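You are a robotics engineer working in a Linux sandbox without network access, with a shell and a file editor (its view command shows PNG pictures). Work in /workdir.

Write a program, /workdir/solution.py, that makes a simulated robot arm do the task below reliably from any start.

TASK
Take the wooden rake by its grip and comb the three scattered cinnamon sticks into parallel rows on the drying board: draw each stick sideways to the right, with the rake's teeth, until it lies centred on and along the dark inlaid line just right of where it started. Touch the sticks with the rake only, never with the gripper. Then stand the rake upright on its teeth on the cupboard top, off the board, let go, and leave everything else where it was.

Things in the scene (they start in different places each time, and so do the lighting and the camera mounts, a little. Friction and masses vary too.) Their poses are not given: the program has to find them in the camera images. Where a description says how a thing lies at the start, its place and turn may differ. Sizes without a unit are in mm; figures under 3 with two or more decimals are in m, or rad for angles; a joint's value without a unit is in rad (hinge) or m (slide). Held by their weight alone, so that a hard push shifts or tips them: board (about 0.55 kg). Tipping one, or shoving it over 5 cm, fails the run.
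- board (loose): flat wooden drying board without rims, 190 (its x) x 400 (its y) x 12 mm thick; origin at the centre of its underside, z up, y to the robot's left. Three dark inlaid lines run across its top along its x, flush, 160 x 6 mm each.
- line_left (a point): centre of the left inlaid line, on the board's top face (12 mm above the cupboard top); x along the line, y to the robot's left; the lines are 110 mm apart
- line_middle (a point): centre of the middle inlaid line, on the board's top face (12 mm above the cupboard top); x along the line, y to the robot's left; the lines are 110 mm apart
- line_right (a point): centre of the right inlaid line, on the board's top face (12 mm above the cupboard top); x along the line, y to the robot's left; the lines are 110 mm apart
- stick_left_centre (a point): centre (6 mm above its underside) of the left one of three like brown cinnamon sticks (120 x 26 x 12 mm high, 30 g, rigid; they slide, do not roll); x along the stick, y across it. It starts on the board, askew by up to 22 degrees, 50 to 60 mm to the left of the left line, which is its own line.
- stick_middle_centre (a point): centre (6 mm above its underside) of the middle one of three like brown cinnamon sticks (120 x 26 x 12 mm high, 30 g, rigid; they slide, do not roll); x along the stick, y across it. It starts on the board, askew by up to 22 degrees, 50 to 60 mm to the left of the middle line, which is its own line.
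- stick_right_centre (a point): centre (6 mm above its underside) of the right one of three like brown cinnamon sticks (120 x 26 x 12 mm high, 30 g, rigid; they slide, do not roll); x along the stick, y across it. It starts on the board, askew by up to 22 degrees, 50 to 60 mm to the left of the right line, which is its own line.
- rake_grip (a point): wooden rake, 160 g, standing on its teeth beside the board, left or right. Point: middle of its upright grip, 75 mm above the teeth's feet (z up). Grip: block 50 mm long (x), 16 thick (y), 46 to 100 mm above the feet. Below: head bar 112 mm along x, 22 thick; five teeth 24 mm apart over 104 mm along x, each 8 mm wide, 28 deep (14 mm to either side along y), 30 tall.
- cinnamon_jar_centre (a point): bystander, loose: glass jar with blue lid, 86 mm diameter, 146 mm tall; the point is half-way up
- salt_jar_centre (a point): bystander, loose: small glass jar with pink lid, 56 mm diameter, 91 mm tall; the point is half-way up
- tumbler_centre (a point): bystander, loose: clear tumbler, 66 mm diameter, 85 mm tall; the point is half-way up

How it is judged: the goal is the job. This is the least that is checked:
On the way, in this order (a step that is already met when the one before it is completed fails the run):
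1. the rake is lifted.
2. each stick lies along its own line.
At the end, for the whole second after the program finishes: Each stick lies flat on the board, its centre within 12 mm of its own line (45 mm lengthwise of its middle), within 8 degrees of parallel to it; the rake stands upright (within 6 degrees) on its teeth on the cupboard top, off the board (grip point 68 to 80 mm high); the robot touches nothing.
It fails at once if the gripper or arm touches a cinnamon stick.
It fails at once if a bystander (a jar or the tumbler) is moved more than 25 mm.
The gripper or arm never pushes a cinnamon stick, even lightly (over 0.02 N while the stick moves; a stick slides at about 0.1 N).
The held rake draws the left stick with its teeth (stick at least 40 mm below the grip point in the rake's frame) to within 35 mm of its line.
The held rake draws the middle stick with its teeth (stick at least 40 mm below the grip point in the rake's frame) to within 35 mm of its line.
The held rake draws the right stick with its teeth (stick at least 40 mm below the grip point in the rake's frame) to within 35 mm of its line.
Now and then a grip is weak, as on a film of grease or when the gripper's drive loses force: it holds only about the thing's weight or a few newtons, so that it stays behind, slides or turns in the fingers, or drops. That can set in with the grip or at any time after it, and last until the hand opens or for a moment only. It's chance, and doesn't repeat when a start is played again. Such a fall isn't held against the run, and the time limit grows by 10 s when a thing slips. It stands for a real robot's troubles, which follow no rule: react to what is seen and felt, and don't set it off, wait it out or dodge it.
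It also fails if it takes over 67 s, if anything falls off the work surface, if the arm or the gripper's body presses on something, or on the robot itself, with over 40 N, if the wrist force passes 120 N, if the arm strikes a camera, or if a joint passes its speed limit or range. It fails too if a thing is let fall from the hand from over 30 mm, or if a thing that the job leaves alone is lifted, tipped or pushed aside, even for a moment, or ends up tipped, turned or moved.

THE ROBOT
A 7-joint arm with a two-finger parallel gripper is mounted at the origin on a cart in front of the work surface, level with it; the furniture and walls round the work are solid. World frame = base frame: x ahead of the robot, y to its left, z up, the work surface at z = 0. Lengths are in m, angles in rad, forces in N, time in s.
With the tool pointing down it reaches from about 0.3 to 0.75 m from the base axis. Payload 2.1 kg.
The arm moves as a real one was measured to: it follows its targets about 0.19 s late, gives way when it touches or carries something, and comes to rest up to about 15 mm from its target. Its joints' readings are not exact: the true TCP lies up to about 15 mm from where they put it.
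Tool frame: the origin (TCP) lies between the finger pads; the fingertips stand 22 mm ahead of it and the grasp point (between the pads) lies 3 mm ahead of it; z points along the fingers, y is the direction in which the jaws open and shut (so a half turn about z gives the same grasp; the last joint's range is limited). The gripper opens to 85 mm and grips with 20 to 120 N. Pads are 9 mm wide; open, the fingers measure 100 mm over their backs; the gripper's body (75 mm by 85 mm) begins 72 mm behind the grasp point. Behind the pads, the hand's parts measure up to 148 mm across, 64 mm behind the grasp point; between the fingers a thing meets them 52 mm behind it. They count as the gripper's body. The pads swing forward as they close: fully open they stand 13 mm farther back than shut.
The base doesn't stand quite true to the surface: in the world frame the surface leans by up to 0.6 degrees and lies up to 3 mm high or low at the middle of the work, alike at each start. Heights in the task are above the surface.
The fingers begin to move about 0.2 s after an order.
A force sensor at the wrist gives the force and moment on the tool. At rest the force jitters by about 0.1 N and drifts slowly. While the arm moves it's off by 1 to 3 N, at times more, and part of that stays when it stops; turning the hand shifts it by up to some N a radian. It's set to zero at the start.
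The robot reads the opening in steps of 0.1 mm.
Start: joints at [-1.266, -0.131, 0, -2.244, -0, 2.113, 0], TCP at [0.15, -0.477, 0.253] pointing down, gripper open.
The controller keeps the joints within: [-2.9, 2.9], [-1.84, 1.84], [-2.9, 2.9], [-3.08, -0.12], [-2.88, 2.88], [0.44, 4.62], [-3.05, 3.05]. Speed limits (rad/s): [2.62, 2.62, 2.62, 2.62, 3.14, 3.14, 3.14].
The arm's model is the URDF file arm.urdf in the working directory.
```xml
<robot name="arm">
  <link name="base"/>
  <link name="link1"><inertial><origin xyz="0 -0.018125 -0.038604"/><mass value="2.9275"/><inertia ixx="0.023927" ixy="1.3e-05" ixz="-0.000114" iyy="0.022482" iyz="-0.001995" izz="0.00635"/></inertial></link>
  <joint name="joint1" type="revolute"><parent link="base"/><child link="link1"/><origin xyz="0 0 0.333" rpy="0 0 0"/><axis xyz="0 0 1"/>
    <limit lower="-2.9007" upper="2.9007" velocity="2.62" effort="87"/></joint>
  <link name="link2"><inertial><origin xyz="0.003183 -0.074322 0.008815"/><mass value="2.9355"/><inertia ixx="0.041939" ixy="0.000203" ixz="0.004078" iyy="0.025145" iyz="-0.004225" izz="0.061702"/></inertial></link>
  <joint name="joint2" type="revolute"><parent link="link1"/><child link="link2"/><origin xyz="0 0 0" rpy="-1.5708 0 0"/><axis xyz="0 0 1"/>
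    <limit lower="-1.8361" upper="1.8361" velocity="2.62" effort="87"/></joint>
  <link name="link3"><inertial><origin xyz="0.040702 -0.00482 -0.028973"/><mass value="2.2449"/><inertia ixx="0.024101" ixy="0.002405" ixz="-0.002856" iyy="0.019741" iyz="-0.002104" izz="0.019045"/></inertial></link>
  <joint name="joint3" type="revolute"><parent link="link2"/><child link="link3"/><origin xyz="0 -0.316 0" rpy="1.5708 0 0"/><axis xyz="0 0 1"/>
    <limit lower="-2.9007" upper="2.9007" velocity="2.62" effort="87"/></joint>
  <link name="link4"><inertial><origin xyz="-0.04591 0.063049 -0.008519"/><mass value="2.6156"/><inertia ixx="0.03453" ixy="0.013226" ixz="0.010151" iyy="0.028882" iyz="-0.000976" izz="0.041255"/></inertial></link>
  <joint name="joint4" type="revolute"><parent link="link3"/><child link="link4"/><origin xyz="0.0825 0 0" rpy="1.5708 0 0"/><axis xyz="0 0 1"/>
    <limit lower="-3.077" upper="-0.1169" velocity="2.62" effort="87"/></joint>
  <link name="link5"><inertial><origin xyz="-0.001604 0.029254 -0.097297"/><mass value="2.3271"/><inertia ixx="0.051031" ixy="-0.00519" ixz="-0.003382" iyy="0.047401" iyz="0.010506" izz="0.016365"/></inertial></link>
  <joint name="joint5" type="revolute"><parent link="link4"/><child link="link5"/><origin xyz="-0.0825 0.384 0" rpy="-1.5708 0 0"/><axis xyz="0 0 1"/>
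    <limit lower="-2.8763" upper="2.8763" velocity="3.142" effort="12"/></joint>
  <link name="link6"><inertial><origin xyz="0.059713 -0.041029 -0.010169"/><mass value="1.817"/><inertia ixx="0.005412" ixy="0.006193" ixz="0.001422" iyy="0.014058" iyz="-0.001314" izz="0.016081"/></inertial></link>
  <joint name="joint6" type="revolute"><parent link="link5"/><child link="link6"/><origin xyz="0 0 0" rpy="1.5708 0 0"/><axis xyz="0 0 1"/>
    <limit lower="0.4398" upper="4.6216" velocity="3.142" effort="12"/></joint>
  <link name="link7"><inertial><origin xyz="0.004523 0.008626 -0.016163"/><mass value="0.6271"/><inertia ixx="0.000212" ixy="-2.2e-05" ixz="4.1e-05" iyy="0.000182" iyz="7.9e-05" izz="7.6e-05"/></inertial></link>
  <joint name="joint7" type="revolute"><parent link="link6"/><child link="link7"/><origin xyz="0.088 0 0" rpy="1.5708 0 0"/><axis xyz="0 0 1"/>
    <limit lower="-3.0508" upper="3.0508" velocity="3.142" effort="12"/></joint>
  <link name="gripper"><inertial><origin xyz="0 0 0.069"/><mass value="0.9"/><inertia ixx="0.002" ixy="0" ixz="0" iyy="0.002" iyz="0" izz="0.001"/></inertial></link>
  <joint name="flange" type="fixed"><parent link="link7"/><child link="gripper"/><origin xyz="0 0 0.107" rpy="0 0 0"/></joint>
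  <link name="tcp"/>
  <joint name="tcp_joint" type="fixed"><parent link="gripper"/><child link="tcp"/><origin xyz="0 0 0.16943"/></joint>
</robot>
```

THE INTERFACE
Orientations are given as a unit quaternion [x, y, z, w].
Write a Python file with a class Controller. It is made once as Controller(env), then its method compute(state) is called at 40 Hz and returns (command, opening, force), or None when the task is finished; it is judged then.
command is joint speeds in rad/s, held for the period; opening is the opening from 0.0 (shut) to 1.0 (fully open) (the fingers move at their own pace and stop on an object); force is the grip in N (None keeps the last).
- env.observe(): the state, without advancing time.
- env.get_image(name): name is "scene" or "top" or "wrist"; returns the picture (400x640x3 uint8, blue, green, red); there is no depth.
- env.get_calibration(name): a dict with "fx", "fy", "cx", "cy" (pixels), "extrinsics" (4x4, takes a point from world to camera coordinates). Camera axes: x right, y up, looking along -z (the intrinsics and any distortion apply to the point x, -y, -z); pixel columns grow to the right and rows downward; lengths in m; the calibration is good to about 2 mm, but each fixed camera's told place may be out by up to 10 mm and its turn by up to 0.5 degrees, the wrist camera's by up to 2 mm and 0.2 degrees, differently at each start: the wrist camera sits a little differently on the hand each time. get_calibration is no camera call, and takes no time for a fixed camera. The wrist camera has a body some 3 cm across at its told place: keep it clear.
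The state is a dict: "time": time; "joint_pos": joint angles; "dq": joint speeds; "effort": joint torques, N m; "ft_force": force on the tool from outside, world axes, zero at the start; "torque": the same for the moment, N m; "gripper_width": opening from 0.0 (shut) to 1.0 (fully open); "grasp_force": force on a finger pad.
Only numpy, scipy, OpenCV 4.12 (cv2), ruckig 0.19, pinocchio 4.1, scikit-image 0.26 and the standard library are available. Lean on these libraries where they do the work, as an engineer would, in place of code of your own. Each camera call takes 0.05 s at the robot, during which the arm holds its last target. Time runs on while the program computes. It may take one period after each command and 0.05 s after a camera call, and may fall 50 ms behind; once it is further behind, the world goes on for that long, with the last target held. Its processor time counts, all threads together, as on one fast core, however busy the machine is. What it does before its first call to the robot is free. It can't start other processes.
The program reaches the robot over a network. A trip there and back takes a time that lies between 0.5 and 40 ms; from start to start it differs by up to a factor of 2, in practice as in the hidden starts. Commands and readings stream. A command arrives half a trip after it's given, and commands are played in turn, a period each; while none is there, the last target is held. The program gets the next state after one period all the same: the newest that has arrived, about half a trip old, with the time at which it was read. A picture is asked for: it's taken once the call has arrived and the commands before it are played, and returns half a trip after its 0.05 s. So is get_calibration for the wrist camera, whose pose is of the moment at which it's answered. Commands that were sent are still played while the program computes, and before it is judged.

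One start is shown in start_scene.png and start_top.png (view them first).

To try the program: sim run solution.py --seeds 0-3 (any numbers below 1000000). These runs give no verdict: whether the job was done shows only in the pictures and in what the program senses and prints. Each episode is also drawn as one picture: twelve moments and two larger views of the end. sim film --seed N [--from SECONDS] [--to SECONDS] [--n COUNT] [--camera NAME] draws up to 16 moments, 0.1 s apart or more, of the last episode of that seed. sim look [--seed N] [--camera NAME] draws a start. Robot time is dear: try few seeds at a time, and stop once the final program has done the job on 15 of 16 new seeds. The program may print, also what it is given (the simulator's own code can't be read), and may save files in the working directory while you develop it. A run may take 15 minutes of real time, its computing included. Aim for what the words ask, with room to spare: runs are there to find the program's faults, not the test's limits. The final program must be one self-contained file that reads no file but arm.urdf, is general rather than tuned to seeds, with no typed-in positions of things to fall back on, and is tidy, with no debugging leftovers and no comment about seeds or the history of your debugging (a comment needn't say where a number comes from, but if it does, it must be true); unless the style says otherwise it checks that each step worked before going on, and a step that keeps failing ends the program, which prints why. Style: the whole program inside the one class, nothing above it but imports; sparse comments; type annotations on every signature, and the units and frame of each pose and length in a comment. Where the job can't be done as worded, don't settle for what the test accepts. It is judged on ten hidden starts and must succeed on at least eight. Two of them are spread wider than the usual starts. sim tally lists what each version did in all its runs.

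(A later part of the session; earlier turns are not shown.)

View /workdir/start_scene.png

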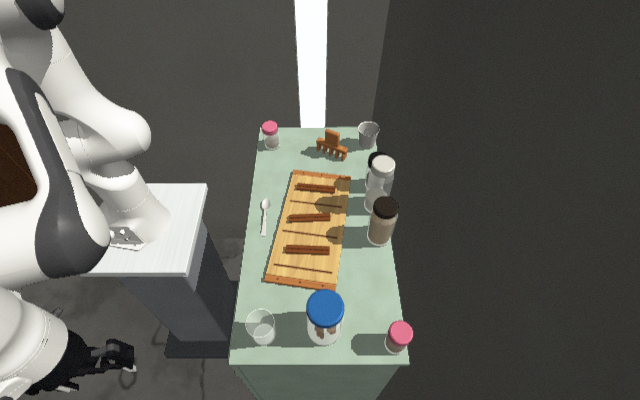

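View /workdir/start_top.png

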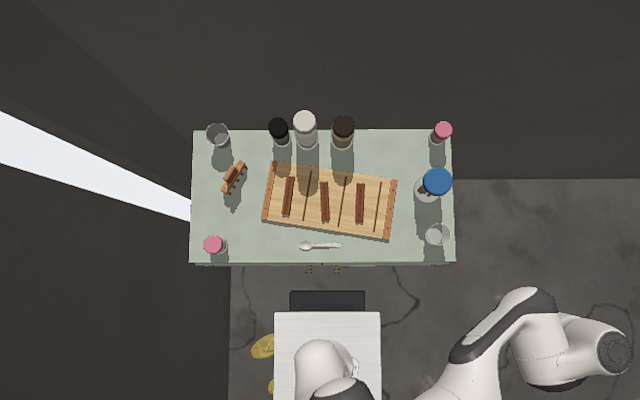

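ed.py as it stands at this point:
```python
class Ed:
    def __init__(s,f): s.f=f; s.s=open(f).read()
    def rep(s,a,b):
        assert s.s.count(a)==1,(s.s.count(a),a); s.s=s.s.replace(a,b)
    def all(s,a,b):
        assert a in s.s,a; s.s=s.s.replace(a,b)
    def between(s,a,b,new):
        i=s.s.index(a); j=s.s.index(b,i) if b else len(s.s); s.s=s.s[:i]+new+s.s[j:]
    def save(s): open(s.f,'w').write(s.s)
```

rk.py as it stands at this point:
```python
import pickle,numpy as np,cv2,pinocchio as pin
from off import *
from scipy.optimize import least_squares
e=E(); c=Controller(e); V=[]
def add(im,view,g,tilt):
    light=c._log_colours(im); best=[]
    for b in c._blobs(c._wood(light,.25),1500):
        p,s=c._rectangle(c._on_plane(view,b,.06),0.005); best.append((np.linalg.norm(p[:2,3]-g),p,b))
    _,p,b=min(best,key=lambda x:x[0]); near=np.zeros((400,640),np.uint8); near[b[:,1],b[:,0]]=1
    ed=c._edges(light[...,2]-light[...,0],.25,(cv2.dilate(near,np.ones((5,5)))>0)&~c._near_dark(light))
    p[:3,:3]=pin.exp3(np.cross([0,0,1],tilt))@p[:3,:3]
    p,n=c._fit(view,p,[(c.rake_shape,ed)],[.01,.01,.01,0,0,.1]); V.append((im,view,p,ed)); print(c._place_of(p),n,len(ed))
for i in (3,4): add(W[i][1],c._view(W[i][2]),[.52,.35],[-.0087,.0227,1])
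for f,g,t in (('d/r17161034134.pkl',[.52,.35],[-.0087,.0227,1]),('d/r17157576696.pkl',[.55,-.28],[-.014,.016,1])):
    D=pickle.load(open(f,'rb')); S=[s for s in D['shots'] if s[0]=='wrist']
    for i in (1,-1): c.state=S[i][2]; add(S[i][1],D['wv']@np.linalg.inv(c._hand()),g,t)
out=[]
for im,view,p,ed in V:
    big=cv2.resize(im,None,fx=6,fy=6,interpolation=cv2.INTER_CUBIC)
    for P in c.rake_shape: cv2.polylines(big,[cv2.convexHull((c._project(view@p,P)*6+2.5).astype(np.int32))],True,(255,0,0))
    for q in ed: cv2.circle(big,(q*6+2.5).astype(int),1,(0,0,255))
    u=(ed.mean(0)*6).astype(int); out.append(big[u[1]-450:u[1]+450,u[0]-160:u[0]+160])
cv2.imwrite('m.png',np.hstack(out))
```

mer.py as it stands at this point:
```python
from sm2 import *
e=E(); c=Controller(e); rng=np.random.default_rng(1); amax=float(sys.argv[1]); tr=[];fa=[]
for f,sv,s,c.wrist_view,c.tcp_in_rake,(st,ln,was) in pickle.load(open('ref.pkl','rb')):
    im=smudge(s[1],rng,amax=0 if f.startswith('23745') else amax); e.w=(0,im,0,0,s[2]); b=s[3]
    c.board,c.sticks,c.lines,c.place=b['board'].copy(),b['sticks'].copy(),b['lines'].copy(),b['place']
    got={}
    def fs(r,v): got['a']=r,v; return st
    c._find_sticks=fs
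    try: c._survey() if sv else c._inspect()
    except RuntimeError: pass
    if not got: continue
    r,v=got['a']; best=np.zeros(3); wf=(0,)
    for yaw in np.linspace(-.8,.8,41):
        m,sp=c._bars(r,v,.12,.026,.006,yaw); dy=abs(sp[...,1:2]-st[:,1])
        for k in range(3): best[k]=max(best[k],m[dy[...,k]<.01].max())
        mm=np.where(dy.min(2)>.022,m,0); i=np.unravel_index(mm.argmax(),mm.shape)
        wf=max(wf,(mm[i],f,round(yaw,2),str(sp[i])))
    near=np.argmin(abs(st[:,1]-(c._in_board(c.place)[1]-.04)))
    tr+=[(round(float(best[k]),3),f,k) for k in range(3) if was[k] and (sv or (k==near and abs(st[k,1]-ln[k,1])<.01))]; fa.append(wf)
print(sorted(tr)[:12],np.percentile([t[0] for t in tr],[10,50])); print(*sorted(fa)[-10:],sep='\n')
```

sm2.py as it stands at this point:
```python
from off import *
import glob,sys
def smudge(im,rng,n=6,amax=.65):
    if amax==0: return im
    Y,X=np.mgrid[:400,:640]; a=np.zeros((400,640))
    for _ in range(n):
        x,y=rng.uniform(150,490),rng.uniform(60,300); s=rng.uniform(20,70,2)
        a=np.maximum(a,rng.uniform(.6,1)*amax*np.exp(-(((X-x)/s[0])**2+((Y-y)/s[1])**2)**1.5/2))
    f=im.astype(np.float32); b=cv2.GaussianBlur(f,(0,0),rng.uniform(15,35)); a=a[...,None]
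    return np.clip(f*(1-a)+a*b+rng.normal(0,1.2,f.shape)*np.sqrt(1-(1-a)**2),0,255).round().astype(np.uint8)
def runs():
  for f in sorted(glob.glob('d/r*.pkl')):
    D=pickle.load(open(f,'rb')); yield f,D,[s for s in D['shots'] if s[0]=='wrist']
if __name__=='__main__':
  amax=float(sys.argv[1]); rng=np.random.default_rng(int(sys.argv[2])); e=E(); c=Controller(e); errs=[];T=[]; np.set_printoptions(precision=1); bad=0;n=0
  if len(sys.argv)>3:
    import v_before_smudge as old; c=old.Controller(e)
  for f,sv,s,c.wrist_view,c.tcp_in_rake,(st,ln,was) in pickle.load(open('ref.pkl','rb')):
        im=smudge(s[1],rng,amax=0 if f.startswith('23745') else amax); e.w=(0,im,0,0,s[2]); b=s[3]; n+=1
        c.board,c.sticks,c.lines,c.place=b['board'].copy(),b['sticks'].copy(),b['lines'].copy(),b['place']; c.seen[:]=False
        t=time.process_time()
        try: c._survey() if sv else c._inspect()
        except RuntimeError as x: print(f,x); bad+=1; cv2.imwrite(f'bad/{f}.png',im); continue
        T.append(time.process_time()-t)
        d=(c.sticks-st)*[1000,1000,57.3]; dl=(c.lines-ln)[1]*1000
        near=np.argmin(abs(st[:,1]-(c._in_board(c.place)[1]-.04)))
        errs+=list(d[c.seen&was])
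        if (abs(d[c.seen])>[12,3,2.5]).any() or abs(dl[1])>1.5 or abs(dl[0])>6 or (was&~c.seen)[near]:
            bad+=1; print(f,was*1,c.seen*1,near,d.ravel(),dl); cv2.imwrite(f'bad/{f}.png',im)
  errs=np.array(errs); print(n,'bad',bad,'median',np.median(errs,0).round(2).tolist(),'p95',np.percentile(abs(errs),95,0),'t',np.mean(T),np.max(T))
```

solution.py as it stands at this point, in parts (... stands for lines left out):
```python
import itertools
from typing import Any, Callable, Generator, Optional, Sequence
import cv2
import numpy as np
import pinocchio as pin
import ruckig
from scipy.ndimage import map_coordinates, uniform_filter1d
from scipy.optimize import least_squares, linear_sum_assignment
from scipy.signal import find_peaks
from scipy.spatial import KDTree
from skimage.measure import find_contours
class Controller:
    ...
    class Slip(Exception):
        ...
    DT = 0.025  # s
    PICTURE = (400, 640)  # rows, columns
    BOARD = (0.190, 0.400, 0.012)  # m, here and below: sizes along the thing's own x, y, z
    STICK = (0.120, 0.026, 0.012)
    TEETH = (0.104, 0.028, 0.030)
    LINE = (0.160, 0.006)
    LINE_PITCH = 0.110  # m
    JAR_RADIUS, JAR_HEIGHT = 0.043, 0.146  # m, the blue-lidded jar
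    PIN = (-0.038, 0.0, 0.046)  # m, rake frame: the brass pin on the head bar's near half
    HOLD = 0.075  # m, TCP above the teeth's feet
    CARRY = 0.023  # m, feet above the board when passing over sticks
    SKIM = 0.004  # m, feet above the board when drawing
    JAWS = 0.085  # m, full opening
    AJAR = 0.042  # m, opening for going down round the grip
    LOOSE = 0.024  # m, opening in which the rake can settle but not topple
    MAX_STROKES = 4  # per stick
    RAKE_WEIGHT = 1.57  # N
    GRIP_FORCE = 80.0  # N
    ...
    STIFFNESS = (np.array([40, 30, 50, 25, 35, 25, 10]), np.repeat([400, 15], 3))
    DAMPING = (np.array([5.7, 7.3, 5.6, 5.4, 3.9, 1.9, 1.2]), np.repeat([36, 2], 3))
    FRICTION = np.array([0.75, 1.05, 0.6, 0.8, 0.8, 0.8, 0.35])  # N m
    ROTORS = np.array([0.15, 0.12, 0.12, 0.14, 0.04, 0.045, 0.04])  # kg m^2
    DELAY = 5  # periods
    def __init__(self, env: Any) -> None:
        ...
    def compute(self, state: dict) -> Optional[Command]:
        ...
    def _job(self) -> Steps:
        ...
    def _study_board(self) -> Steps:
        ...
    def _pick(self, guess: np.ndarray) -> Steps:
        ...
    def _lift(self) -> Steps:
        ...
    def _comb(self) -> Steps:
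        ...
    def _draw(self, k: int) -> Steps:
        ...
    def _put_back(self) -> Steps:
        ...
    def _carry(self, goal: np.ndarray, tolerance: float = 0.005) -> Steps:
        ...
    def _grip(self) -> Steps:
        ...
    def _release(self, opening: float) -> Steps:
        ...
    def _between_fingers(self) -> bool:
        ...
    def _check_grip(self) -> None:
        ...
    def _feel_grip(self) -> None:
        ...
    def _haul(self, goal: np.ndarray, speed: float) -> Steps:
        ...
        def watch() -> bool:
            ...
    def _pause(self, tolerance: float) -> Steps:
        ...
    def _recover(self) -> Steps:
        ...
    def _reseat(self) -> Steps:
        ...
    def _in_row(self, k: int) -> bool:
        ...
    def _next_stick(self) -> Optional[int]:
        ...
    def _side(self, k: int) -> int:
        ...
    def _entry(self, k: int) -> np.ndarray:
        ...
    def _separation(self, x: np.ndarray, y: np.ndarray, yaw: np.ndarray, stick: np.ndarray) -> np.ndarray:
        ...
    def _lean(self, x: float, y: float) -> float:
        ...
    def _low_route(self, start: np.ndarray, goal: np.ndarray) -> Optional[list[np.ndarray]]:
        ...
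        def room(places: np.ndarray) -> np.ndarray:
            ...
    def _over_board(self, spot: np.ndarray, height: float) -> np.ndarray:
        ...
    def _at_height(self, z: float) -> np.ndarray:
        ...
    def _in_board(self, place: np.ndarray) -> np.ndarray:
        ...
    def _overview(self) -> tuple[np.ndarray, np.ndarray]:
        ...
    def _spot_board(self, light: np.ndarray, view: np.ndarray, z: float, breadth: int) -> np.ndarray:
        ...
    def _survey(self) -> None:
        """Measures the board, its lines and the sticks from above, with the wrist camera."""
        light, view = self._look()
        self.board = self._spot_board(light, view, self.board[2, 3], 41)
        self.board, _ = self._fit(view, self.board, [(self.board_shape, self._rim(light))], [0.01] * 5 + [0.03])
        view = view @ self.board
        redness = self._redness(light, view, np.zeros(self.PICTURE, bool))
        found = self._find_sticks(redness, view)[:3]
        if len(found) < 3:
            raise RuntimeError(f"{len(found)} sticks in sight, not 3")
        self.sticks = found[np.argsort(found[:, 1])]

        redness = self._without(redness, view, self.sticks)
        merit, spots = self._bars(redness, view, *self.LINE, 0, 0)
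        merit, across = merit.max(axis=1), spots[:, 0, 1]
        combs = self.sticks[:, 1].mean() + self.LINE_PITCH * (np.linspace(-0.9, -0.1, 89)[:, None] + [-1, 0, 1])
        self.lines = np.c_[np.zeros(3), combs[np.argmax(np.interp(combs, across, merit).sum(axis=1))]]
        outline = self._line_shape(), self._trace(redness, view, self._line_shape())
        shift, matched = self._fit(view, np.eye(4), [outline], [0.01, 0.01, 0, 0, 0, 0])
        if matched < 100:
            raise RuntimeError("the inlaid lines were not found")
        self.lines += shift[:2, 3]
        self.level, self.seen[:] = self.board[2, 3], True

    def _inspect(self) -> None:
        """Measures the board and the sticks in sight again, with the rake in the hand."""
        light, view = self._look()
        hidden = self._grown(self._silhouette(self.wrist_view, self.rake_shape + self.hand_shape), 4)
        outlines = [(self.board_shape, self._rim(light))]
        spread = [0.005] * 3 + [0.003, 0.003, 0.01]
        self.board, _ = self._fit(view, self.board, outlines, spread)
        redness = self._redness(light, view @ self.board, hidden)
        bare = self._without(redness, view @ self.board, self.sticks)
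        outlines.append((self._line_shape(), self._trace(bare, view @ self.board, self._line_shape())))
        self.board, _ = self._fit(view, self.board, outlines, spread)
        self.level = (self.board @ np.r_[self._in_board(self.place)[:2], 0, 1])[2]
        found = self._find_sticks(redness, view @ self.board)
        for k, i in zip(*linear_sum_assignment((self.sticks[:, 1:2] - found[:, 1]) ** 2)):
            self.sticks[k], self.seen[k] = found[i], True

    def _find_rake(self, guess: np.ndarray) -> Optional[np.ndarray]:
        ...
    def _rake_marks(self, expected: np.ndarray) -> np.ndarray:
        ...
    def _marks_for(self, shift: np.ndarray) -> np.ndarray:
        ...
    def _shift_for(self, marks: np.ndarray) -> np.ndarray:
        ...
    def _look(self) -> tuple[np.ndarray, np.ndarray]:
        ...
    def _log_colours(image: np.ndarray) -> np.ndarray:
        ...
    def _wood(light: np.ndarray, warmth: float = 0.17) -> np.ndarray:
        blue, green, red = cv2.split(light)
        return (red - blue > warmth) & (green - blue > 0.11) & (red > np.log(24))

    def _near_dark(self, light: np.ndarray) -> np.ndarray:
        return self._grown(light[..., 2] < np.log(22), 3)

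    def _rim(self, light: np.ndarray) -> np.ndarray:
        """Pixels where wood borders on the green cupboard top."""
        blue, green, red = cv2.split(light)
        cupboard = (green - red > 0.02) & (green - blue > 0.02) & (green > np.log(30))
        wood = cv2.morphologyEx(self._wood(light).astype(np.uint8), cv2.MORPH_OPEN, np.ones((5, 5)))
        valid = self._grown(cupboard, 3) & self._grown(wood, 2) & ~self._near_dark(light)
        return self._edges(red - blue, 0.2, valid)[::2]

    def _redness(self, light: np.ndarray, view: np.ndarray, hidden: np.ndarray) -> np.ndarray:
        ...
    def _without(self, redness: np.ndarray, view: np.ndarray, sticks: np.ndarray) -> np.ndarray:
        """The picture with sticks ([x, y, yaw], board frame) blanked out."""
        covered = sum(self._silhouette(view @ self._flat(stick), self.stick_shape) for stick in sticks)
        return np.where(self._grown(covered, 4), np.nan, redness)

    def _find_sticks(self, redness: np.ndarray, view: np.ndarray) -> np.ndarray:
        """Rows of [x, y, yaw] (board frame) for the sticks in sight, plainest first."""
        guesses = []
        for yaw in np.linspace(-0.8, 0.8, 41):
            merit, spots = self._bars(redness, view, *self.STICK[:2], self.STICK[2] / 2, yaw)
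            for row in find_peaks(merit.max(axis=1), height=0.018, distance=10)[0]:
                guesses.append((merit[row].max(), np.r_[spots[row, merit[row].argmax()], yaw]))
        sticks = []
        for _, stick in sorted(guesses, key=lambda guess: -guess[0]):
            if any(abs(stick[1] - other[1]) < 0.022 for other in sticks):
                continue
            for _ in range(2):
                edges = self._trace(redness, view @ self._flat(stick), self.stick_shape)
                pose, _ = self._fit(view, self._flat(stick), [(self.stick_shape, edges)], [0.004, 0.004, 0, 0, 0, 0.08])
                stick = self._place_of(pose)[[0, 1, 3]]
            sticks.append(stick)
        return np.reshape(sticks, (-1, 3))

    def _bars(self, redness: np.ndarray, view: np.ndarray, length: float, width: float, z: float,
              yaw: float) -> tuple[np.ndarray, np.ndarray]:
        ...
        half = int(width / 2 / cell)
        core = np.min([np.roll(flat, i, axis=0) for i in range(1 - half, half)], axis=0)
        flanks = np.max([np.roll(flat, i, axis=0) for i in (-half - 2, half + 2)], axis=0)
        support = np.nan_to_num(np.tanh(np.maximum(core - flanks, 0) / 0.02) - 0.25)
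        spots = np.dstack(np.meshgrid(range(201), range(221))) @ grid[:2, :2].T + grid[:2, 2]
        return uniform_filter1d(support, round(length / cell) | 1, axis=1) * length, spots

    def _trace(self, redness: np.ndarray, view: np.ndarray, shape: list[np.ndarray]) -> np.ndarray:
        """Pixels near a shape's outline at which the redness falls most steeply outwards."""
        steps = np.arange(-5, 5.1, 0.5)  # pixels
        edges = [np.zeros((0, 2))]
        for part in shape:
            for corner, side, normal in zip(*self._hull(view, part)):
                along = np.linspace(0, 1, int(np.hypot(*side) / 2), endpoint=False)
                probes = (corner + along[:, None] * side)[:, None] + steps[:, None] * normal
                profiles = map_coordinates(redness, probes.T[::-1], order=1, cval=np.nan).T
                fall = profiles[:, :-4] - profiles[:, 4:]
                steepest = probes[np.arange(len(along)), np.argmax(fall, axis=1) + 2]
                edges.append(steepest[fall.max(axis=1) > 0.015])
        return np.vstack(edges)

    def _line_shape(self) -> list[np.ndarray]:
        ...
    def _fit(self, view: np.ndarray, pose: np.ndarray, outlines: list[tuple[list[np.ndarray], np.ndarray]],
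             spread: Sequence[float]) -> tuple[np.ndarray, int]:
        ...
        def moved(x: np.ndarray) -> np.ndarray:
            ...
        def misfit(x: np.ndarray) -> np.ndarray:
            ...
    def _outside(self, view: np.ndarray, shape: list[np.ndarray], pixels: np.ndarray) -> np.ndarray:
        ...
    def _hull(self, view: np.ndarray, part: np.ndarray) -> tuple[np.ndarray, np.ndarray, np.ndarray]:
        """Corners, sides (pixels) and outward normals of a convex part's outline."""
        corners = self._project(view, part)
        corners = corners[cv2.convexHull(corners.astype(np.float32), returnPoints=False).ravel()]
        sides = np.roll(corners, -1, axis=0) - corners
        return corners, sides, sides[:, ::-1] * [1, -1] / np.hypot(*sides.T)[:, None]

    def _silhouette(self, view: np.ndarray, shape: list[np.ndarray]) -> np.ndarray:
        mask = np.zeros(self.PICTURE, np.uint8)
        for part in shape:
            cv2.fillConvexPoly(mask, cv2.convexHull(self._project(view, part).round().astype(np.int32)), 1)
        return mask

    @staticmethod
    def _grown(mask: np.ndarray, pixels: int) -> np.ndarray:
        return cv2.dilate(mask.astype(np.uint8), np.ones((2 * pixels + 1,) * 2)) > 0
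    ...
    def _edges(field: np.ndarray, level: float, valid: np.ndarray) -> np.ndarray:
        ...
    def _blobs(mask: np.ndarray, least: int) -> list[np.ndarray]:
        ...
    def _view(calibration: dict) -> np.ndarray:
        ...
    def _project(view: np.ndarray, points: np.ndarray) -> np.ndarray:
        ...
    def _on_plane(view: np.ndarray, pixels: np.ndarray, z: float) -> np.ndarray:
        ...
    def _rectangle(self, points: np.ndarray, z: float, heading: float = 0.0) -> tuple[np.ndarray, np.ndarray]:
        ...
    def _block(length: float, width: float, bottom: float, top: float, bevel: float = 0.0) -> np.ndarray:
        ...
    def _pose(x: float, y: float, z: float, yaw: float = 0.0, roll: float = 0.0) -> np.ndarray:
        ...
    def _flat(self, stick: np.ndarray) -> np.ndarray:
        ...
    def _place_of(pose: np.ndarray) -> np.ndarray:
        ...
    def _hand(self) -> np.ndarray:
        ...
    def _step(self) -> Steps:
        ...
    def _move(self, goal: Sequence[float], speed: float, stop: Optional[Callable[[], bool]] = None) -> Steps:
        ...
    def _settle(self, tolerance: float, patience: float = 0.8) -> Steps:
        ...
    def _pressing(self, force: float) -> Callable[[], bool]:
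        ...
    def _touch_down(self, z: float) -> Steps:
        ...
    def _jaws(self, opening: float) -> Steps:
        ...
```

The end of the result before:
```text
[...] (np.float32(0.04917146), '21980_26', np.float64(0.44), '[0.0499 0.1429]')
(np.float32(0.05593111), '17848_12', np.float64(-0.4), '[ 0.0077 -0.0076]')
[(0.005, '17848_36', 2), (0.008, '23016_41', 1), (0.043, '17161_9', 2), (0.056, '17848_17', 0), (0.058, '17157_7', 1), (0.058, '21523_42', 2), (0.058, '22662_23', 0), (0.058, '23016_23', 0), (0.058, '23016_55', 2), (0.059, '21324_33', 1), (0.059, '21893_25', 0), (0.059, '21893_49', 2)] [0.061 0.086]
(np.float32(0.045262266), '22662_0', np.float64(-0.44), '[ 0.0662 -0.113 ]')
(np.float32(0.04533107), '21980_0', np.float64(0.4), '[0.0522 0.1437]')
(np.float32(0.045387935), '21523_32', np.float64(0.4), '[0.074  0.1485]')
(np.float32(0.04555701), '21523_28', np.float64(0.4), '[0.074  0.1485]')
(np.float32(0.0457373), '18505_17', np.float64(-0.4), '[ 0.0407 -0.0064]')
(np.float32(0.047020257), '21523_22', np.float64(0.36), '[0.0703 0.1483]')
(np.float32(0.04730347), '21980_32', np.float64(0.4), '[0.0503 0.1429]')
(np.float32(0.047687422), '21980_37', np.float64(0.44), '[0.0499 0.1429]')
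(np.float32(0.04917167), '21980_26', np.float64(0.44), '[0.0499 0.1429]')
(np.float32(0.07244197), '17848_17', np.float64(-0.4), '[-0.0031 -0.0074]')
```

```bash
cd /workdir && export OMP_NUM_THREADS=1 OPENBLAS_NUM_THREADS=1 && python - <<'E'
from ed import Ed
e=Ed('solution.py')
e.rep("if any(abs(stick[1] - other[1]) < 0.022 for other in sticks):","if any(abs((stick - other)[:2] @ self._flat(other)[:2, 1]) < 0.020 for other in sticks):")
e.rep("height=0.018","height=0.030")
e.save()
E
sed -i 's/dy=abs(sp\[...,1:2\]-st\[:,1\])/dy=abs(sp[...,1:2]-st[:,1]-(sp[...,0:1]-st[:,0])*np.tan(st[:,2]))/' mer.py
nproc; python mer.py 0 >m1.txt & python mer.py .75 > m2.txt & python sm2.py 0 0 > m3.txt & python sm2.py .65 0 > m4.txt & python sm2.py .65 0 old | tail -1; wait; cat m1.txt m2.txt m3.txt m4.txt
```

```text
1
181 bad 11 median [0.04, 0.03, 0.0] p95 [1.5 0.7 0.4] t 0.11789616634285681 0.2262565000000052
[(0.006, '17848_36', 2), (0.008, '23016_41', 1), (0.045, '17161_9', 2), (0.059, '17157_7', 1), (0.059, '21523_42', 2), (0.059, '21893_25', 0), (0.059, '21893_49', 2), (0.059, '22577_48', 2), (0.059, '23016_55', 2), (0.06, '21324_33', 1), (0.06, '22662_23', 0), (0.06, '23016_23', 0)] [0.062  0.0895]
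(np.float32(0.016408911), '18505_22', np.float64(0.64), '[0.087  0.1745]')
(np.float32(0.016728822), '17161_5', np.float64(0.8), '[0.0992 0.1825]')
(np.float32(0.017826041), '22662_34', np.float64(-0.68), '[ 0.1065 -0.1864]')
(np.float32(0.017854875), '17848_17', np.float64(0.8), '[0.092  0.1866]')
(np.float32(0.018022317), '21523_22', np.float64(0.76), '[0.1036 0.1813]')
(np.float32(0.0188409), '21523_32', np.float64(0.8), '[0.1006 0.1811]')
(np.float32(0.019143505), '21523_17', np.float64(0.76), '[0.1036 0.1813]')
(np.float32(0.01995476), '17848_12', np.float64(0.8), '[0.0963 0.1853]')
(np.float32(0.020233264), '21523_0', np.float64(0.8), '[0.1006 0.1811]')
(np.float32(0.020560144), '21523_28', np.float64(0.8), '[0.1006 0.1811]')
[(0.005, '17848_36', 2), (0.008, '23016_41', 1), (0.039, '17161_9', 2), (0.054, '17848_17', 0), (0.055, '17848_33', 2), (0.056, '21523_42', 2), (0.057, '21792_37', 1), (0.057, '23016_23', 0), (0.058, '17157_7', 1), (0.058, '22662_23', 0), (0.058, '23016_55', 2), (0.059, '20229_44', 2)] [0.0593 0.0845]
(np.float32(0.016590526), '17161_5', np.float64(0.8), '[0.0992 0.1825]')
(np.float32(0.01707308), '18227_52', np.float64(-0.72), '[-0.0194 -0.1798]')
(np.float32(0.017637225), '17848_33', np.float64(0.24), '[0.0533 0.0934]')
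(np.float32(0.017786095), '21523_32', np.float64(0.76), '[0.1036 0.1813]')
(np.float32(0.017827712), '22662_34', np.float64(-0.64), '[ 0.1103 -0.1868]')
(np.float32(0.019078037), '21523_22', np.float64(0.76), '[0.1036 0.1813]')
(np.float32(0.020006921), '17848_12', np.float64(0.8), '[0.0949 0.1867]')
(np.float32(0.020542782), '21523_28', np.float64(0.8), '[0.1006 0.1811]')
(np.float32(0.021009145), '21523_17', np.float64(-0.36), '[ 0.0852 -0.0235]')
(np.float32(0.035704754), '17848_17', np.float64(-0.48), '[ 0.0345 -0.0247]')
17157_4 [1 1 1] [0 1 1] 0 [ 0.7  0.   0.1 -0.5  0.   0.1 -0.   0.1  0.1] [0. 0.]
17822_12 [1 1 1] [0 1 1] 0 [ 0.3 -0.3 -0.1 -0.2  0.2 -0.  -0.3  0.4  0. ] [0. 0.]
17822_20 [1 1 1] [1 0 1] 1 [ 1.1 -1.9 -0.  -0.6 -0.9 -0.3 -0.1  0.3  0.1] [0. 0.]
17846_12 [1 1 1] [0 1 1] 0 [ 0.1 -0.3 -0.  -0.1  0.2 -0.1 -0.2  0.3 -0. ] [0. 0.]
17846_29 [0 1 1] [0 1 0] 2 [ 0.   0.   0.  -0.1 -0.  -0.   0.2 -0.  -0. ] [0. 0.]
17848_12 [1 1 1] [1 1 1] 0 [ -5.4 -11.1  -0.3  -4.3 -10.8  -0.3  -1.   -3.    1. ] [0. 0.]
17848_36 [0 1 1] [0 1 0] 2 [ 0.   0.   0.   0.4  0.1  0.2 -0.9 -0.4 -0.2] [0. 0.]
18227_47 [1 1 1] [1 0 1] 1 [-0.1 -0.1  0.  -0.6 -0.4 -0.1 -0.3  0.  -0. ] [0. 0.]
18227_58 [0 1 1] [0 1 0] 2 [ 0.   0.   0.  -0.1  0.  -0.   0.1  0.3 -0. ] [0. 0.]
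18505_33 [1 1 1] [1 0 1] 1 [ -0.3  -0.4  -0.2  -6.5 -19.8 -13.7  -0.    0.   -0. ] [0. 0.]
18919_51 [0 1 1] [0 1 0] 2 [ 0.   0.   0.  -0.9 -0.6 -0.2 -0.7  0.1  0.1] [0. 0.]
19117_39 [0 1 1] [0 1 0] 2 [ 0.   0.   0.  -0.1 -0.1 -0.1  0.4 -0.  -0.1] [0. 0.]
20229_40 [0 1 1] [0 1 0] 2 [ 0.   0.   0.  -0.  -0.  -0.1  0.2 -0.3 -0.1] [0. 0.]
20808_29 [1 1 1] [0 1 1] 0 [ 0.2 -0.3 -0.1 -0.2  0.2 -0.1 -0.3  0.3 -0. ] [0. 0.]
20808_53 [1 1 1] [1 0 1] 1 [ 1.2 -1.8 -0.  -0.4 -0.4 -0.  -0.4  0.2 -0.1] [0. 0.]
20808_64 [0 1 1] [0 1 0] 2 [ 0.   0.   0.   0.1 -0.  -0.1  0.  -0.1 -0. ] [0. 0.]
21324_28 [1 1 1] [1 0 1] 1 [-0.  -0.1 -0.1 -0.3 -0.4  0.  -0.1  0.1 -0. ] [0. 0.]
21324_39 [0 1 1] [0 1 0] 2 [ 0.   0.   0.   0.2  0.   0.   0.1 -0.4 -0.1] [0. 0.]
21358_16 [1 1 1] [0 1 1] 0 [-0.8 -0.1 -0.3  0.1  0.1  0.1  0.1  0.2  0.1] [0. 0.]
21403_22 [1 1 1] [0 1 1] 0 [ 0.1 -0.2 -0.  -0.3 -0.   0.   0.1  0.1 -0.1] [0. 0.]
21403_44 [0 1 1] [0 1 0] 2 [ 0.   0.   0.  -0.3 -0.6 -0.  -0.6 -0.3  0. ] [0. 0.]
21523_17 [1 1 1] [0 1 1] 0 [ 0.7 -0.3 -0.1 -0.4  0.   0.1  1.1  0.3 -0. ] [0. 0.]
21523_28 [1 1 1] [1 0 1] 1 [ 0.2 -0.1  0.  -0.6 -0.1  0.  -0.   0.2  0. ] [0. 0.]
21792_21 [1 1 1] [0 1 1] 0 [ 0.5 -0.4 -0.1 -0.2 -0.1  0.1  0.1 -0.1  0. ] [0. 0.]
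21792_32 [1 1 1] [1 0 1] 1 [ 0.  -0.   0.1 -0.  -0.4 -0.2 -0.2  0.1  0. ] [0. 0.]
21792_43 [0 1 1] [0 1 0] 2 [ 0.   0.   0.   0.2  0.1  0.1 -0.5 -0.3 -0.2] [0. 0.]
21893_32 [1 1 1] [1 0 1] 1 [ 0.4 -0.9 -0.2 -0.1 -0.2  0.1 -0.5  0.2  0.1] [0. 0.]
21893_44 [0 1 1] [0 1 0] 2 [ 0.   0.   0.  -0.1  0.3 -0.1  0.4  0.2  0.1] [0. 0.]
21940_42 [0 1 1] [0 1 0] 2 [ 0.   0.   0.   0.1 -0.3 -0.  -0.1 -0.4 -0.2] [0. 0.]
21980_32 [1 1 1] [1 0 1] 1 [-0.2 -0.2  0.1 -0.4 -0.4  0.   0.   0.1 -0. ] [0. 0.]
22577_32 [1 1 1] [1 0 1] 1 [-0.  -0.2 -0.  -0.5 -0.5  0.1 -0.1  0.2  0.1] [0. 0.]
22577_43 [0 1 1] [0 1 0] 2 [ 0.   0.   0.  -0.1 -0.2  0.   0.1  0.   0. ] [0. 0.]
22615_31 [1 1 1] [1 0 1] 1 [-0.3  0.3 -0.  -0.  -0.3  0.  -1.2  2.1 -0. ] [0. 0.]
22662_18 [1 1 1] [0 1 1] 0 [ 0.2 -0.2 -0.  -0.1  0.  -0.  -0.   0.1 -0. ] [0. 0.]
22662_29 [1 1 1] [1 0 1] 1 [ 1.4 -1.5 -0.  -0.7 -0.5  0.1 -0.   0.2 -0. ] [0. 0.]
22662_40 [0 1 1] [0 1 0] 2 [ 0.   0.   0.  -0.   0.  -0.  -0.7 -0.4 -0.1] [0. 0.]
23016_18 [1 1 1] [0 1 1] 0 [ 0.5 -0.2  0.  -0.2 -0.  -0.   0.   0.  -0. ] [0. 0.]
23016_29 [1 1 1] [1 0 1] 1 [ 0.1 -0.1  0.   0.  -0.2  0.  -0.1  0.1  0.1] [0. 0.]
23016_41 [1 1 1] [1 0 1] 1 [ 0.1 -0.1 -0.   1.6 -2.   0.2  0.1 -0.1 -0.1] [0. 0.]
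23016_48 [0 1 1] [0 1 0] 2 [ 0.   0.   0.  -0.  -0.1 -0.1  0.2  0.4 -0.1] [0. 0.]
181 bad 40 median [-0.05, 0.02, -0.01] p95 [1.1 0.7 0.2] t 0.30579480186187835 0.5427162279999997
17157_4 [1 1 1] [0 1 1] 0 [ 0.7  0.   0.1 -0.5 -0.   0.1 -0.1  0.1  0.2] [0. 0.]
17822_12 [1 1 1] [0 1 1] 0 [ 0.3 -0.3 -0.1  0.   0.2 -0.  -0.4  0.4  0. ] [0. 0.]
17822_20 [1 1 1] [1 0 1] 1 [ 1.1 -1.8 -0.  -0.6 -0.9 -0.3 -0.1  0.3  0. ] [0. 0.]
17846_12 [1 1 1] [0 1 1] 0 [ 0.1 -0.3 -0.  -0.1  0.2 -0.1 -0.2  0.3 -0.1] [0. 0.]
17846_29 [0 1 1] [0 1 0] 2 [ 0.   0.   0.  -0.1 -0.1 -0.1  0.2 -0.  -0. ] [0. 0.]
17848_12 [1 1 1] [1 1 1] 0 [ -5.6 -10.   -0.3  -4.5  -8.6  -0.4  -1.4  -1.3   0.8] [0. 0.]
17848_17 [1 1 1] [1 1 1] 0 [ -3.9  -6.5  -0.   -1.8 -11.6  -1.8   1.1  -4.    0.1] [0. 0.]
17848_36 [0 1 1] [0 1 0] 2 [ 0.   0.   0.  -0.1  9.1  0.6 -0.9 -0.4 -0.2] [0. 0.]
18227_47 [1 1 1] [1 0 1] 1 [-0.2 -0.1  0.  -0.6 -0.4 -0.1 -0.2  0.1 -0. ] [0. 0.]
18227_58 [0 1 1] [0 1 0] 2 [ 0.   0.   0.  -0.1  0.  -0.   0.1  0.3 -0. ] [0. 0.]
18505_33 [1 1 1] [1 0 1] 1 [ -0.3  -0.4  -0.2  -6.5 -19.8 -13.7   0.1   0.   -0. ] [0. 0.]
18919_51 [0 1 1] [0 1 0] 2 [ 0.   0.   0.  -0.9 -0.6 -0.2 -0.7  0.1  0.1] [0. 0.]
19117_39 [0 1 1] [0 1 0] 2 [ 0.   0.   0.  -0.  -0.1 -0.   0.4 -0.  -0.1] [0. 0.]
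20229_40 [0 1 1] [0 1 0] 2 [ 0.   0.   0.   0.  -0.  -0.1  0.2 -0.3 -0.1] [0. 0.]
20808_29 [1 1 1] [0 1 1] 0 [ 0.2 -0.3 -0.1 -0.2  0.3 -0.1 -0.3  0.3 -0. ] [0. 0.]
20808_53 [1 1 1] [1 0 1] 1 [ 1.2 -1.8 -0.1 -0.4 -0.4 -0.  -0.5  0.2 -0. ] [0. 0.]
20808_64 [0 1 1] [0 1 0] 2 [ 0.   0.   0.   0.1 -0.1 -0.1  0.  -0.1 -0. ] [0. 0.]
21324_28 [1 1 1] [1 0 1] 1 [-0.1 -0.1 -0.1 -0.3 -0.4  0.   0.   0.2  0. ] [0. 0.]
21324_39 [0 1 1] [0 1 0] 2 [ 0.   0.   0.   0.2 -0.1 -0.   0.1 -0.4 -0.1] [0. 0.]
21358_16 [1 1 1] [0 1 1] 0 [-0.8 -0.1 -0.3  0.2  0.2  0.1  0.   0.2  0.1] [0. 0.]
21403_22 [1 1 1] [0 1 1] 0 [ 0.1 -0.2 -0.  -0.2  0.   0.1  0.1  0.1 -0.1] [0. 0.]
21403_44 [0 1 1] [0 1 0] 2 [ 0.   0.   0.  -0.3 -0.6 -0.  -0.6 -0.3  0. ] [0. 0.]
21523_17 [1 1 1] [0 1 1] 0 [ 0.7 -0.3 -0.1 -0.4  0.  -0.1  1.3  0.3 -0.1] [0. 0.]
21523_28 [1 1 1] [1 0 1] 1 [ 0.1 -0.2 -0.  -0.6 -0.1  0.   0.1  0.2  0.1] [0. 0.]
21792_21 [1 1 1] [0 1 1] 0 [ 0.5 -0.4 -0.1 -0.2 -0.1 -0.   0.1 -0.1  0. ] [0. 0.]
21792_32 [1 1 1] [1 0 1] 1 [-0.1 -0.1  0.  -0.  -0.4 -0.2 -0.3  0.2  0.1] [0. 0.]
21792_43 [0 1 1] [0 1 0] 2 [ 0.   0.   0.   0.2  0.1  0.1 -0.5 -0.3 -0.2] [0. 0.]
21893_32 [1 1 1] [1 0 1] 1 [-0.7  0.2 -0.1 -0.1 -0.2  0.1 -0.5  0.3  0.1] [0. 0.]
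21893_44 [0 1 1] [0 1 0] 2 [ 0.   0.   0.   5.2 -6.1  0.1  0.4  0.2  0.1] [0. 0.]
21940_42 [0 1 1] [0 1 0] 2 [ 0.   0.   0.  -0.1 -0.4 -0.1 -0.1 -0.4 -0.2] [0. 0.]
21980_32 [1 1 1] [1 0 1] 1 [-0.2 -0.1  0.1 -0.4 -0.4  0.   0.2  0.1 -0. ] [0. 0.]
22577_32 [1 1 1] [1 0 1] 1 [-0.  -0.2  0.  -0.5 -0.5  0.1 -0.1  0.2  0.1] [0. 0.]
22577_43 [0 1 1] [0 1 0] 2 [ 0.   0.   0.  -0.2 -0.2 -0.   0.1  0.   0. ] [0. 0.]
22615_31 [1 1 1] [1 0 1] 1 [-0.4  0.3 -0.  -0.  -0.3  0.  -0.8  2.2 -0.1] [0. 0.]
22662_18 [1 1 1] [0 1 1] 0 [ 0.2 -0.2 -0.   0.   0.1 -0.  -0.   0.1 -0. ] [0. 0.]
22662_29 [1 1 1] [1 0 1] 1 [ 1.4 -1.6 -0.  -0.7 -0.5  0.1 -0.1  0.1  0. ] [0. 0.]
22662_40 [0 1 1] [0 1 0] 2 [ 0.   0.   0.  -0.   0.  -0.1 -0.7 -0.4 -0.1] [0. 0.]
23016_18 [1 1 1] [0 1 1] 0 [ 0.5 -0.2  0.   0.  -0.  -0.  -0.1  0.   0. ] [0. 0.]
23016_29 [1 1 1] [1 0 1] 1 [ 0.1 -0.1  0.   0.  -0.2  0.  -0.2  0.1  0.1] [0. 0.]
23016_41 [1 1 1] [1 0 1] 1 [ 0.1 -0.2 -0.   1.6 -2.   0.2  0.  -0.  -0.1] [0. 0.]
23016_48 [0 1 1] [0 1 0] 2 [ 0.   0.   0.   0.  -0.1 -0.   0.2  0.4 -0.1] [0. 0.]
181 bad 41 median [-0.0, 0.02, -0.0] p95 [1.2 1.2 0.2] t 0.2740035198729281 0.4737138219999997
```

```bash
cd /workdir && export OMP_NUM_THREADS=1 OPENBLAS_NUM_THREADS=1 && cat > v3.py <<'E'
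from sm2 import *
e=E(); c=Controller(e); out=[]
R={r[0]:r for r in pickle.load(open('ref.pkl','rb'))}
for n in sys.argv[1:]:
    f,sv,s,c.wrist_view,c.tcp_in_rake,(st,ln,was)=R[n]; im=cv2.imread(f'bad/{n}.png'); e.w=(0,im,0,0,s[2]); b=s[3]
    c.board,c.sticks,c.lines,c.place=b['board'].copy(),b['sticks'].copy(),b['lines'].copy(),b['place']
    try: c._survey() if sv else c._inspect()
    except RuntimeError as x: print(x)
    l,v=c._look(); o=im.copy(); print(n,(np.linalg.inv(b['board'])@c.board)[:3,3]*1000)
    for B,col in ((b['board'],(255,0,0)),(c.board,(0,0,255))):
      cv2.drawContours(o,cv2.findContours(c._silhouette(v@B,c.board_shape),0,1)[0],-1,col)
    for k in c.sticks: cv2.drawContours(o,cv2.findContours(c._silhouette(v@c.board@c._flat(k),c.stick_shape),0,1)[0],-1,(0,0,255))
    cv2.drawContours(o,cv2.findContours(c._silhouette(v@c.board,c._line_shape()),0,1)[0],-1,(0,0,255))
    for p in c._rim(l): cv2.circle(o,tuple(p.round().astype(int)),1,(0,160,0))
    out.append(o)
while len(out)%2: out.append(out[0]*0)
cv2.imwrite('v.png',np.vstack([np.hstack(out[i:i+2]) for i in range(0,len(out),2)]))
E
python v3.py 17848_12 17848_17 17848_36 21893_44
```

View /workdir/v.png

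```text
17848_12 [ 2.3593 15.1838 -2.6239]
17848_17 [1.328  7.8429 4.3685]
17848_36 [ 1.2041 -4.3591  6.8371]
21893_44 [ 3.9652 -1.6354 -7.6963]
```

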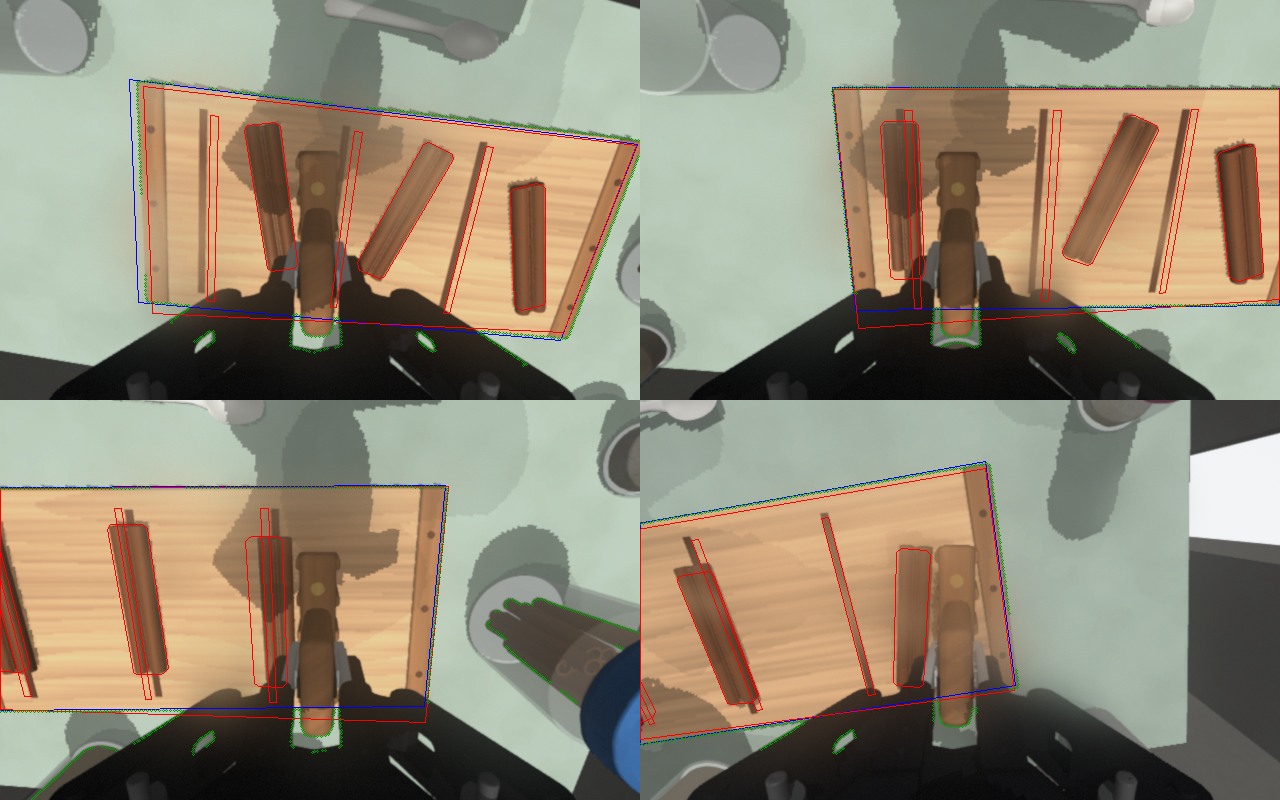

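```bash
cd /workdir && export OMP_NUM_THREADS=1 OPENBLAS_NUM_THREADS=1 && python - <<'E'
from ed import Ed
e=Ed('solution.py')
e.between("        outlines = [(self.board_shape, self._rim(light))]\n","        self.level = (self.board @",'''        redness = self._redness(light, view @ self.board, hidden)
        bare = self._without(redness, view @ self.board, self.sticks)
        outlines = [(self.board_shape, self._rim(light, hidden)),
                    (self._line_shape(), self._trace(bare, view @ self.board, self._line_shape(), 12))]
        self.board, _ = self._fit(view, self.board, outlines, [0.005] * 3 + [0.003, 0.003, 0.01])
''')
e.rep("""        self.board, _ = self._fit(view, self.board, [(self.board_shape, self._rim(light))], [0.01] * 5 + [0.03])
""","""        hidden = np.zeros(self.PICTURE, bool)
        self.board, _ = self._fit(view, self.board, [(self.board_shape, self._rim(light, hidden))], [0.01] * 5 + [0.03])
""")
e.rep("self._redness(light, view, np.zeros(self.PICTURE, bool))","self._redness(light, view, hidden)")
e.rep("def _rim(self, light: np.ndarray)","def _rim(self, light: np.ndarray, hidden: np.ndarray)")
e.rep("self._grown(wood, 2) & ~self._near_dark(light)","self._grown(wood, 2) & ~self._near_dark(light) & ~self._grown(hidden, 5)")
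e.rep("self._trace(redness, view, self._line_shape())","self._trace(redness, view, self._line_shape(), 5)")
e.rep("self._flat(stick), self.stick_shape)\n                pose","self._flat(stick), self.stick_shape, 5)\n                pose")
e.rep('''shape: list[np.ndarray]) -> np.ndarray:
        """Pixels near a shape's outline at which the redness falls most steeply outwards."""
        steps = np.arange(-5, 5.1, 0.5)  # pixels
''','''shape: list[np.ndarray], reach: int) -> np.ndarray:
        """Points within `reach` pixels of a shape's outline at which the redness falls most steeply outwards."""
        steps = np.linspace(-reach, reach, 4 * reach + 1)
''')
e.save()
E
sed -i 's/or (was&~c.seen)\[near\]:/or ((was\&~c.seen)[near] and abs(st[near,1]-ln[near,1])<.01):/' sm2.py
python sm2.py 0 0; python sm2.py .65 0;  python sm2.py .8 1
```

```text
17848_36 [0 1 1] [0 1 0] 2 [ 0.   0.   0.   0.2  0.1 -0.2 -0.9 -0.4 -0.2] [0. 0.]
23016_41 [1 1 1] [1 0 1] 1 [ 0.1 -0.1 -0.   1.6 -2.   0.2  0.1 -0.1 -0. ] [0. 0.]
181 bad 2 median [0.0, 0.02, -0.01] p95 [0.9 0.4 0.2] t 0.24474870974585655 0.3438280419999984
17848_36 [0 1 1] [0 1 0] 2 [ 0.   0.   0.   0.2  0.1 -0.2 -0.9 -0.4 -0.2] [0. 0.]
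23016_41 [1 1 1] [1 0 1] 1 [ 0.1 -0.  -0.   1.6 -2.   0.2  0.1 -0.2 -0.1] [0. 0.]
181 bad 2 median [0.04, 0.02, -0.01] p95 [1.1 0.4 0.2] t 0.2799550147955803 0.46040251299999824
17822_28 [0 1 1] [0 1 1] 2 [ 0.   0.   0.  -0.2 -0.2 -0.  23.1 -7.5 -0.1] [0. 0.]
17848_36 [0 1 1] [0 1 0] 2 [ 0.   0.   0.   0.5  0.1 -0.1 -0.9 -0.4 -0.2] [0. 0.]
23016_41 [1 1 1] [1 0 1] 1 [ 0.1 -0.1 -0.   1.6 -2.   0.2  0.2 -0.1 -0. ] [0. 0.]
181 bad 3 median [0.06, 0.02, -0.01] p95 [1.  0.5 0.2] t 0.29057843830386765 0.5249864530000039
```

```bash
cd /workdir && export OMP_NUM_THREADS=1 OPENBLAS_NUM_THREADS=1 && cat > rk.py <<'E'
from sm2 import *
import v_before_smudge as old
np.set_printoptions(precision=1)
e=E(); c=Controller(e); o=old.Controller(e); amax=float(sys.argv[1]); rng=np.random.default_rng(3); n=bad=0; E_=[]
for f,D,S in runs():
    if len(S)<8: continue
    for k in (c,o): k.wrist_view=D['wv']; k.tcp_in_rake=c._pose(0,0,.074 if f<'d/r178' else .075,0,np.pi)
    home=S[6][3]['home']
    for i in (1,2,len(S)-1):
        s=S[i]; c.board=o.board=s[3]['board']; e.w=(0,s[1],0,0,s[2]); ref=o._find_rake(home)
        if ref is None: continue
        for r in range(2):
            im=smudge(s[1],rng,amax=amax); e.w=(0,im,0,0,s[2]); g=c._find_rake(home); n+=1
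            d=None if g is None else (g-ref)[:4]*[1e3,1e3,1e3,57.3]
            if d is not None: E_.append(d)
            if d is None or (abs(d)>[4,4,5,3]).any(): bad+=1; print(f[3:8],i,d); cv2.imwrite(f'bad/k{f[3:8]}_{i}.png',im)
print(n,bad,np.percentile(np.abs(E_),[50,95],0))
E
cat > mk.py <<'E'
from sm2 import *
np.set_printoptions(precision=1)
e=E(); c=Controller(e); amax=float(sys.argv[1])
for j,(f,D,S) in enumerate(runs()):
    H=[s for s in S if .1<s[2]['gripper_width']<.235 and s[2]['grasp_force']>30]
    if len(H)<8 or f<'d/r213': continue
    c.wrist_view=D['wv']; ex=c._marks_for(np.zeros(3))
    for rep in range(3):
      M=[]
      for s in H[::2]:
        im=smudge(s[1],np.random.default_rng(j*10+rep),amax=amax); e.w=(0,im,0,0,s[2])
        m=c._rake_marks(M[0] if M else ex)
        if not M and not abs((m-ex)[2]-(m-ex)[1])<6: m[2]=ex[2]+(m-ex)[1]
        M.append(m)
      M=np.array(M); d=M-M[0]
      al=~((abs(d[:,0])<4)&(abs(d[:,1])<3.5))|((abs(d[:,2])>4.5)&(abs(d[:,1])>1))
      print(f[3:8],M[0]-ex,np.nanmax(abs(d),0),'alarms',al.sum(),len(M))
E
python rk.py .65; python mk.py .65
```

```text
17157 10 [-1.2  0.3  5.8 -0.5]
17848 44 None
18919 62 [  6.4   2.3 -63.2   0.8]
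21358 2 None
21358 57 [-1.   0.3  6.  -1.4]
21792 57 [-23.7   1.5   0.4   0.3]
22615 2 None
22615 61 None
22615 61 [ 3.8 -0.4 -7.4 -0.4]
140 9 [[0.2 0.1 0.5 0.1]
 [1.1 0.4 3.2 0.3]]
21324 [-1.3  4.1  4.4] [0.9 0.5 1. ] alarms 0 26
21324 [-0.5  4.   4.4] [0.3 0.2 1. ] alarms 0 26
21324 [-0.5  3.3  4.4] [0.3 0.3 1. ] alarms 0 26
21358 [-0.2  4.4  4.4] [ 0.6  0.4 19. ] alarms 0 27
21358 [-0.   4.8  4.8] [ 0.7  0.6 18.6] alarms 0 27
21358 [0.  4.3 4.3] [ 0.3  0.3 19.1] alarms 0 27
21403 [-0.3  3.1  4.4] [0.5 0.2 1. ] alarms 0 31
21403 [0.3 3.  4.4] [0.6 0.4 1. ] alarms 0 31
21403 [0.5 3.1 4.4] [0.7 0.2 1. ] alarms 0 31
21523 [-0.   3.2  4.4] [0.3 0.3 1. ] alarms 0 26
21523 [-0.2  3.3  4.4] [0.6 0.6 1. ] alarms 0 26
21523 [0.1 3.7 4.4] [0.6 0.5 1. ] alarms 0 26
21792 [-0.2 -0.8 -0.6] [0.2 0.1 2. ] alarms 0 27
21792 [ 0.  -0.9 -0.6] [0.3 0.1 2. ] alarms 0 27
21792 [-0.  -1.3 -0.6] [0.9 0.1 4. ] alarms 0 27
21893 [-0.  -0.3 -1.6] [0.7 0.3 1. ] alarms 0 27
21893 [ 0.1 -0.3 -1.6] [0.4 0.2 1. ] alarms 0 27
21893 [ 0.1 -0.1 -1.6] [0.7 0.2 1. ] alarms 0 27
21940 [ -1.5 -23.4 -23.4] [ 1.3 23.3 23.7] alarms 19 26
21940 [-0.5 -1.9 -1.7] [0.8 1.1 2. ] alarms 0 26
21940 [ -0.5 -22.5 -22.5] [ 5.2 21.9 22.8] alarms 20 26
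21980 [-0.5  5.7  8.4] [0.9 0.2 1. ] alarms 0 30
21980 [0.2 5.8 8.4] [0.6 0.2 1. ] alarms 0 30
21980 [-0.3  5.8  8.4] [0.3 0.2 1. ] alarms 0 30
22577 [ 0.  -1.  -2.6] [0.2 0.2 1. ] alarms 0 27
22577 [ 0.1 -0.7 -2.6] [0.2 0.3 1. ] alarms 0 27
22577 [ 0.4 -1.4 -2.6] [0.4 0.2 1. ] alarms 0 27
22615 [0.  3.8 4.4] [0.4 0.1 2. ] alarms 0 29
22615 [0.4 3.7 4.4] [0.6 0.3 2. ] alarms 0 29
22615 [0.3 3.8 4.4] [1.1 0.3 2. ] alarms 0 29
22662 [  5.1 -22.4 -22.4] [ 5.2 25.8 27.8] alarms 20 26
22662 [-0.5  3.4  5.4] [0.5 0.1 1. ] alarms 0 26
22662 [0.3 3.8 5.4] [0.6 0.4 1. ] alarms 0 26
23016 [ 0.4  7.  10.4] [ 0.5  6.3 11. ] alarms 15 30
23016 [ 0.4  7.  10.4] [ 0.4  6.3 11. ] alarms 15 30
23016 [ 0.6  7.  10.4] [ 0.8  6.3 11. ] alarms 15 30
```

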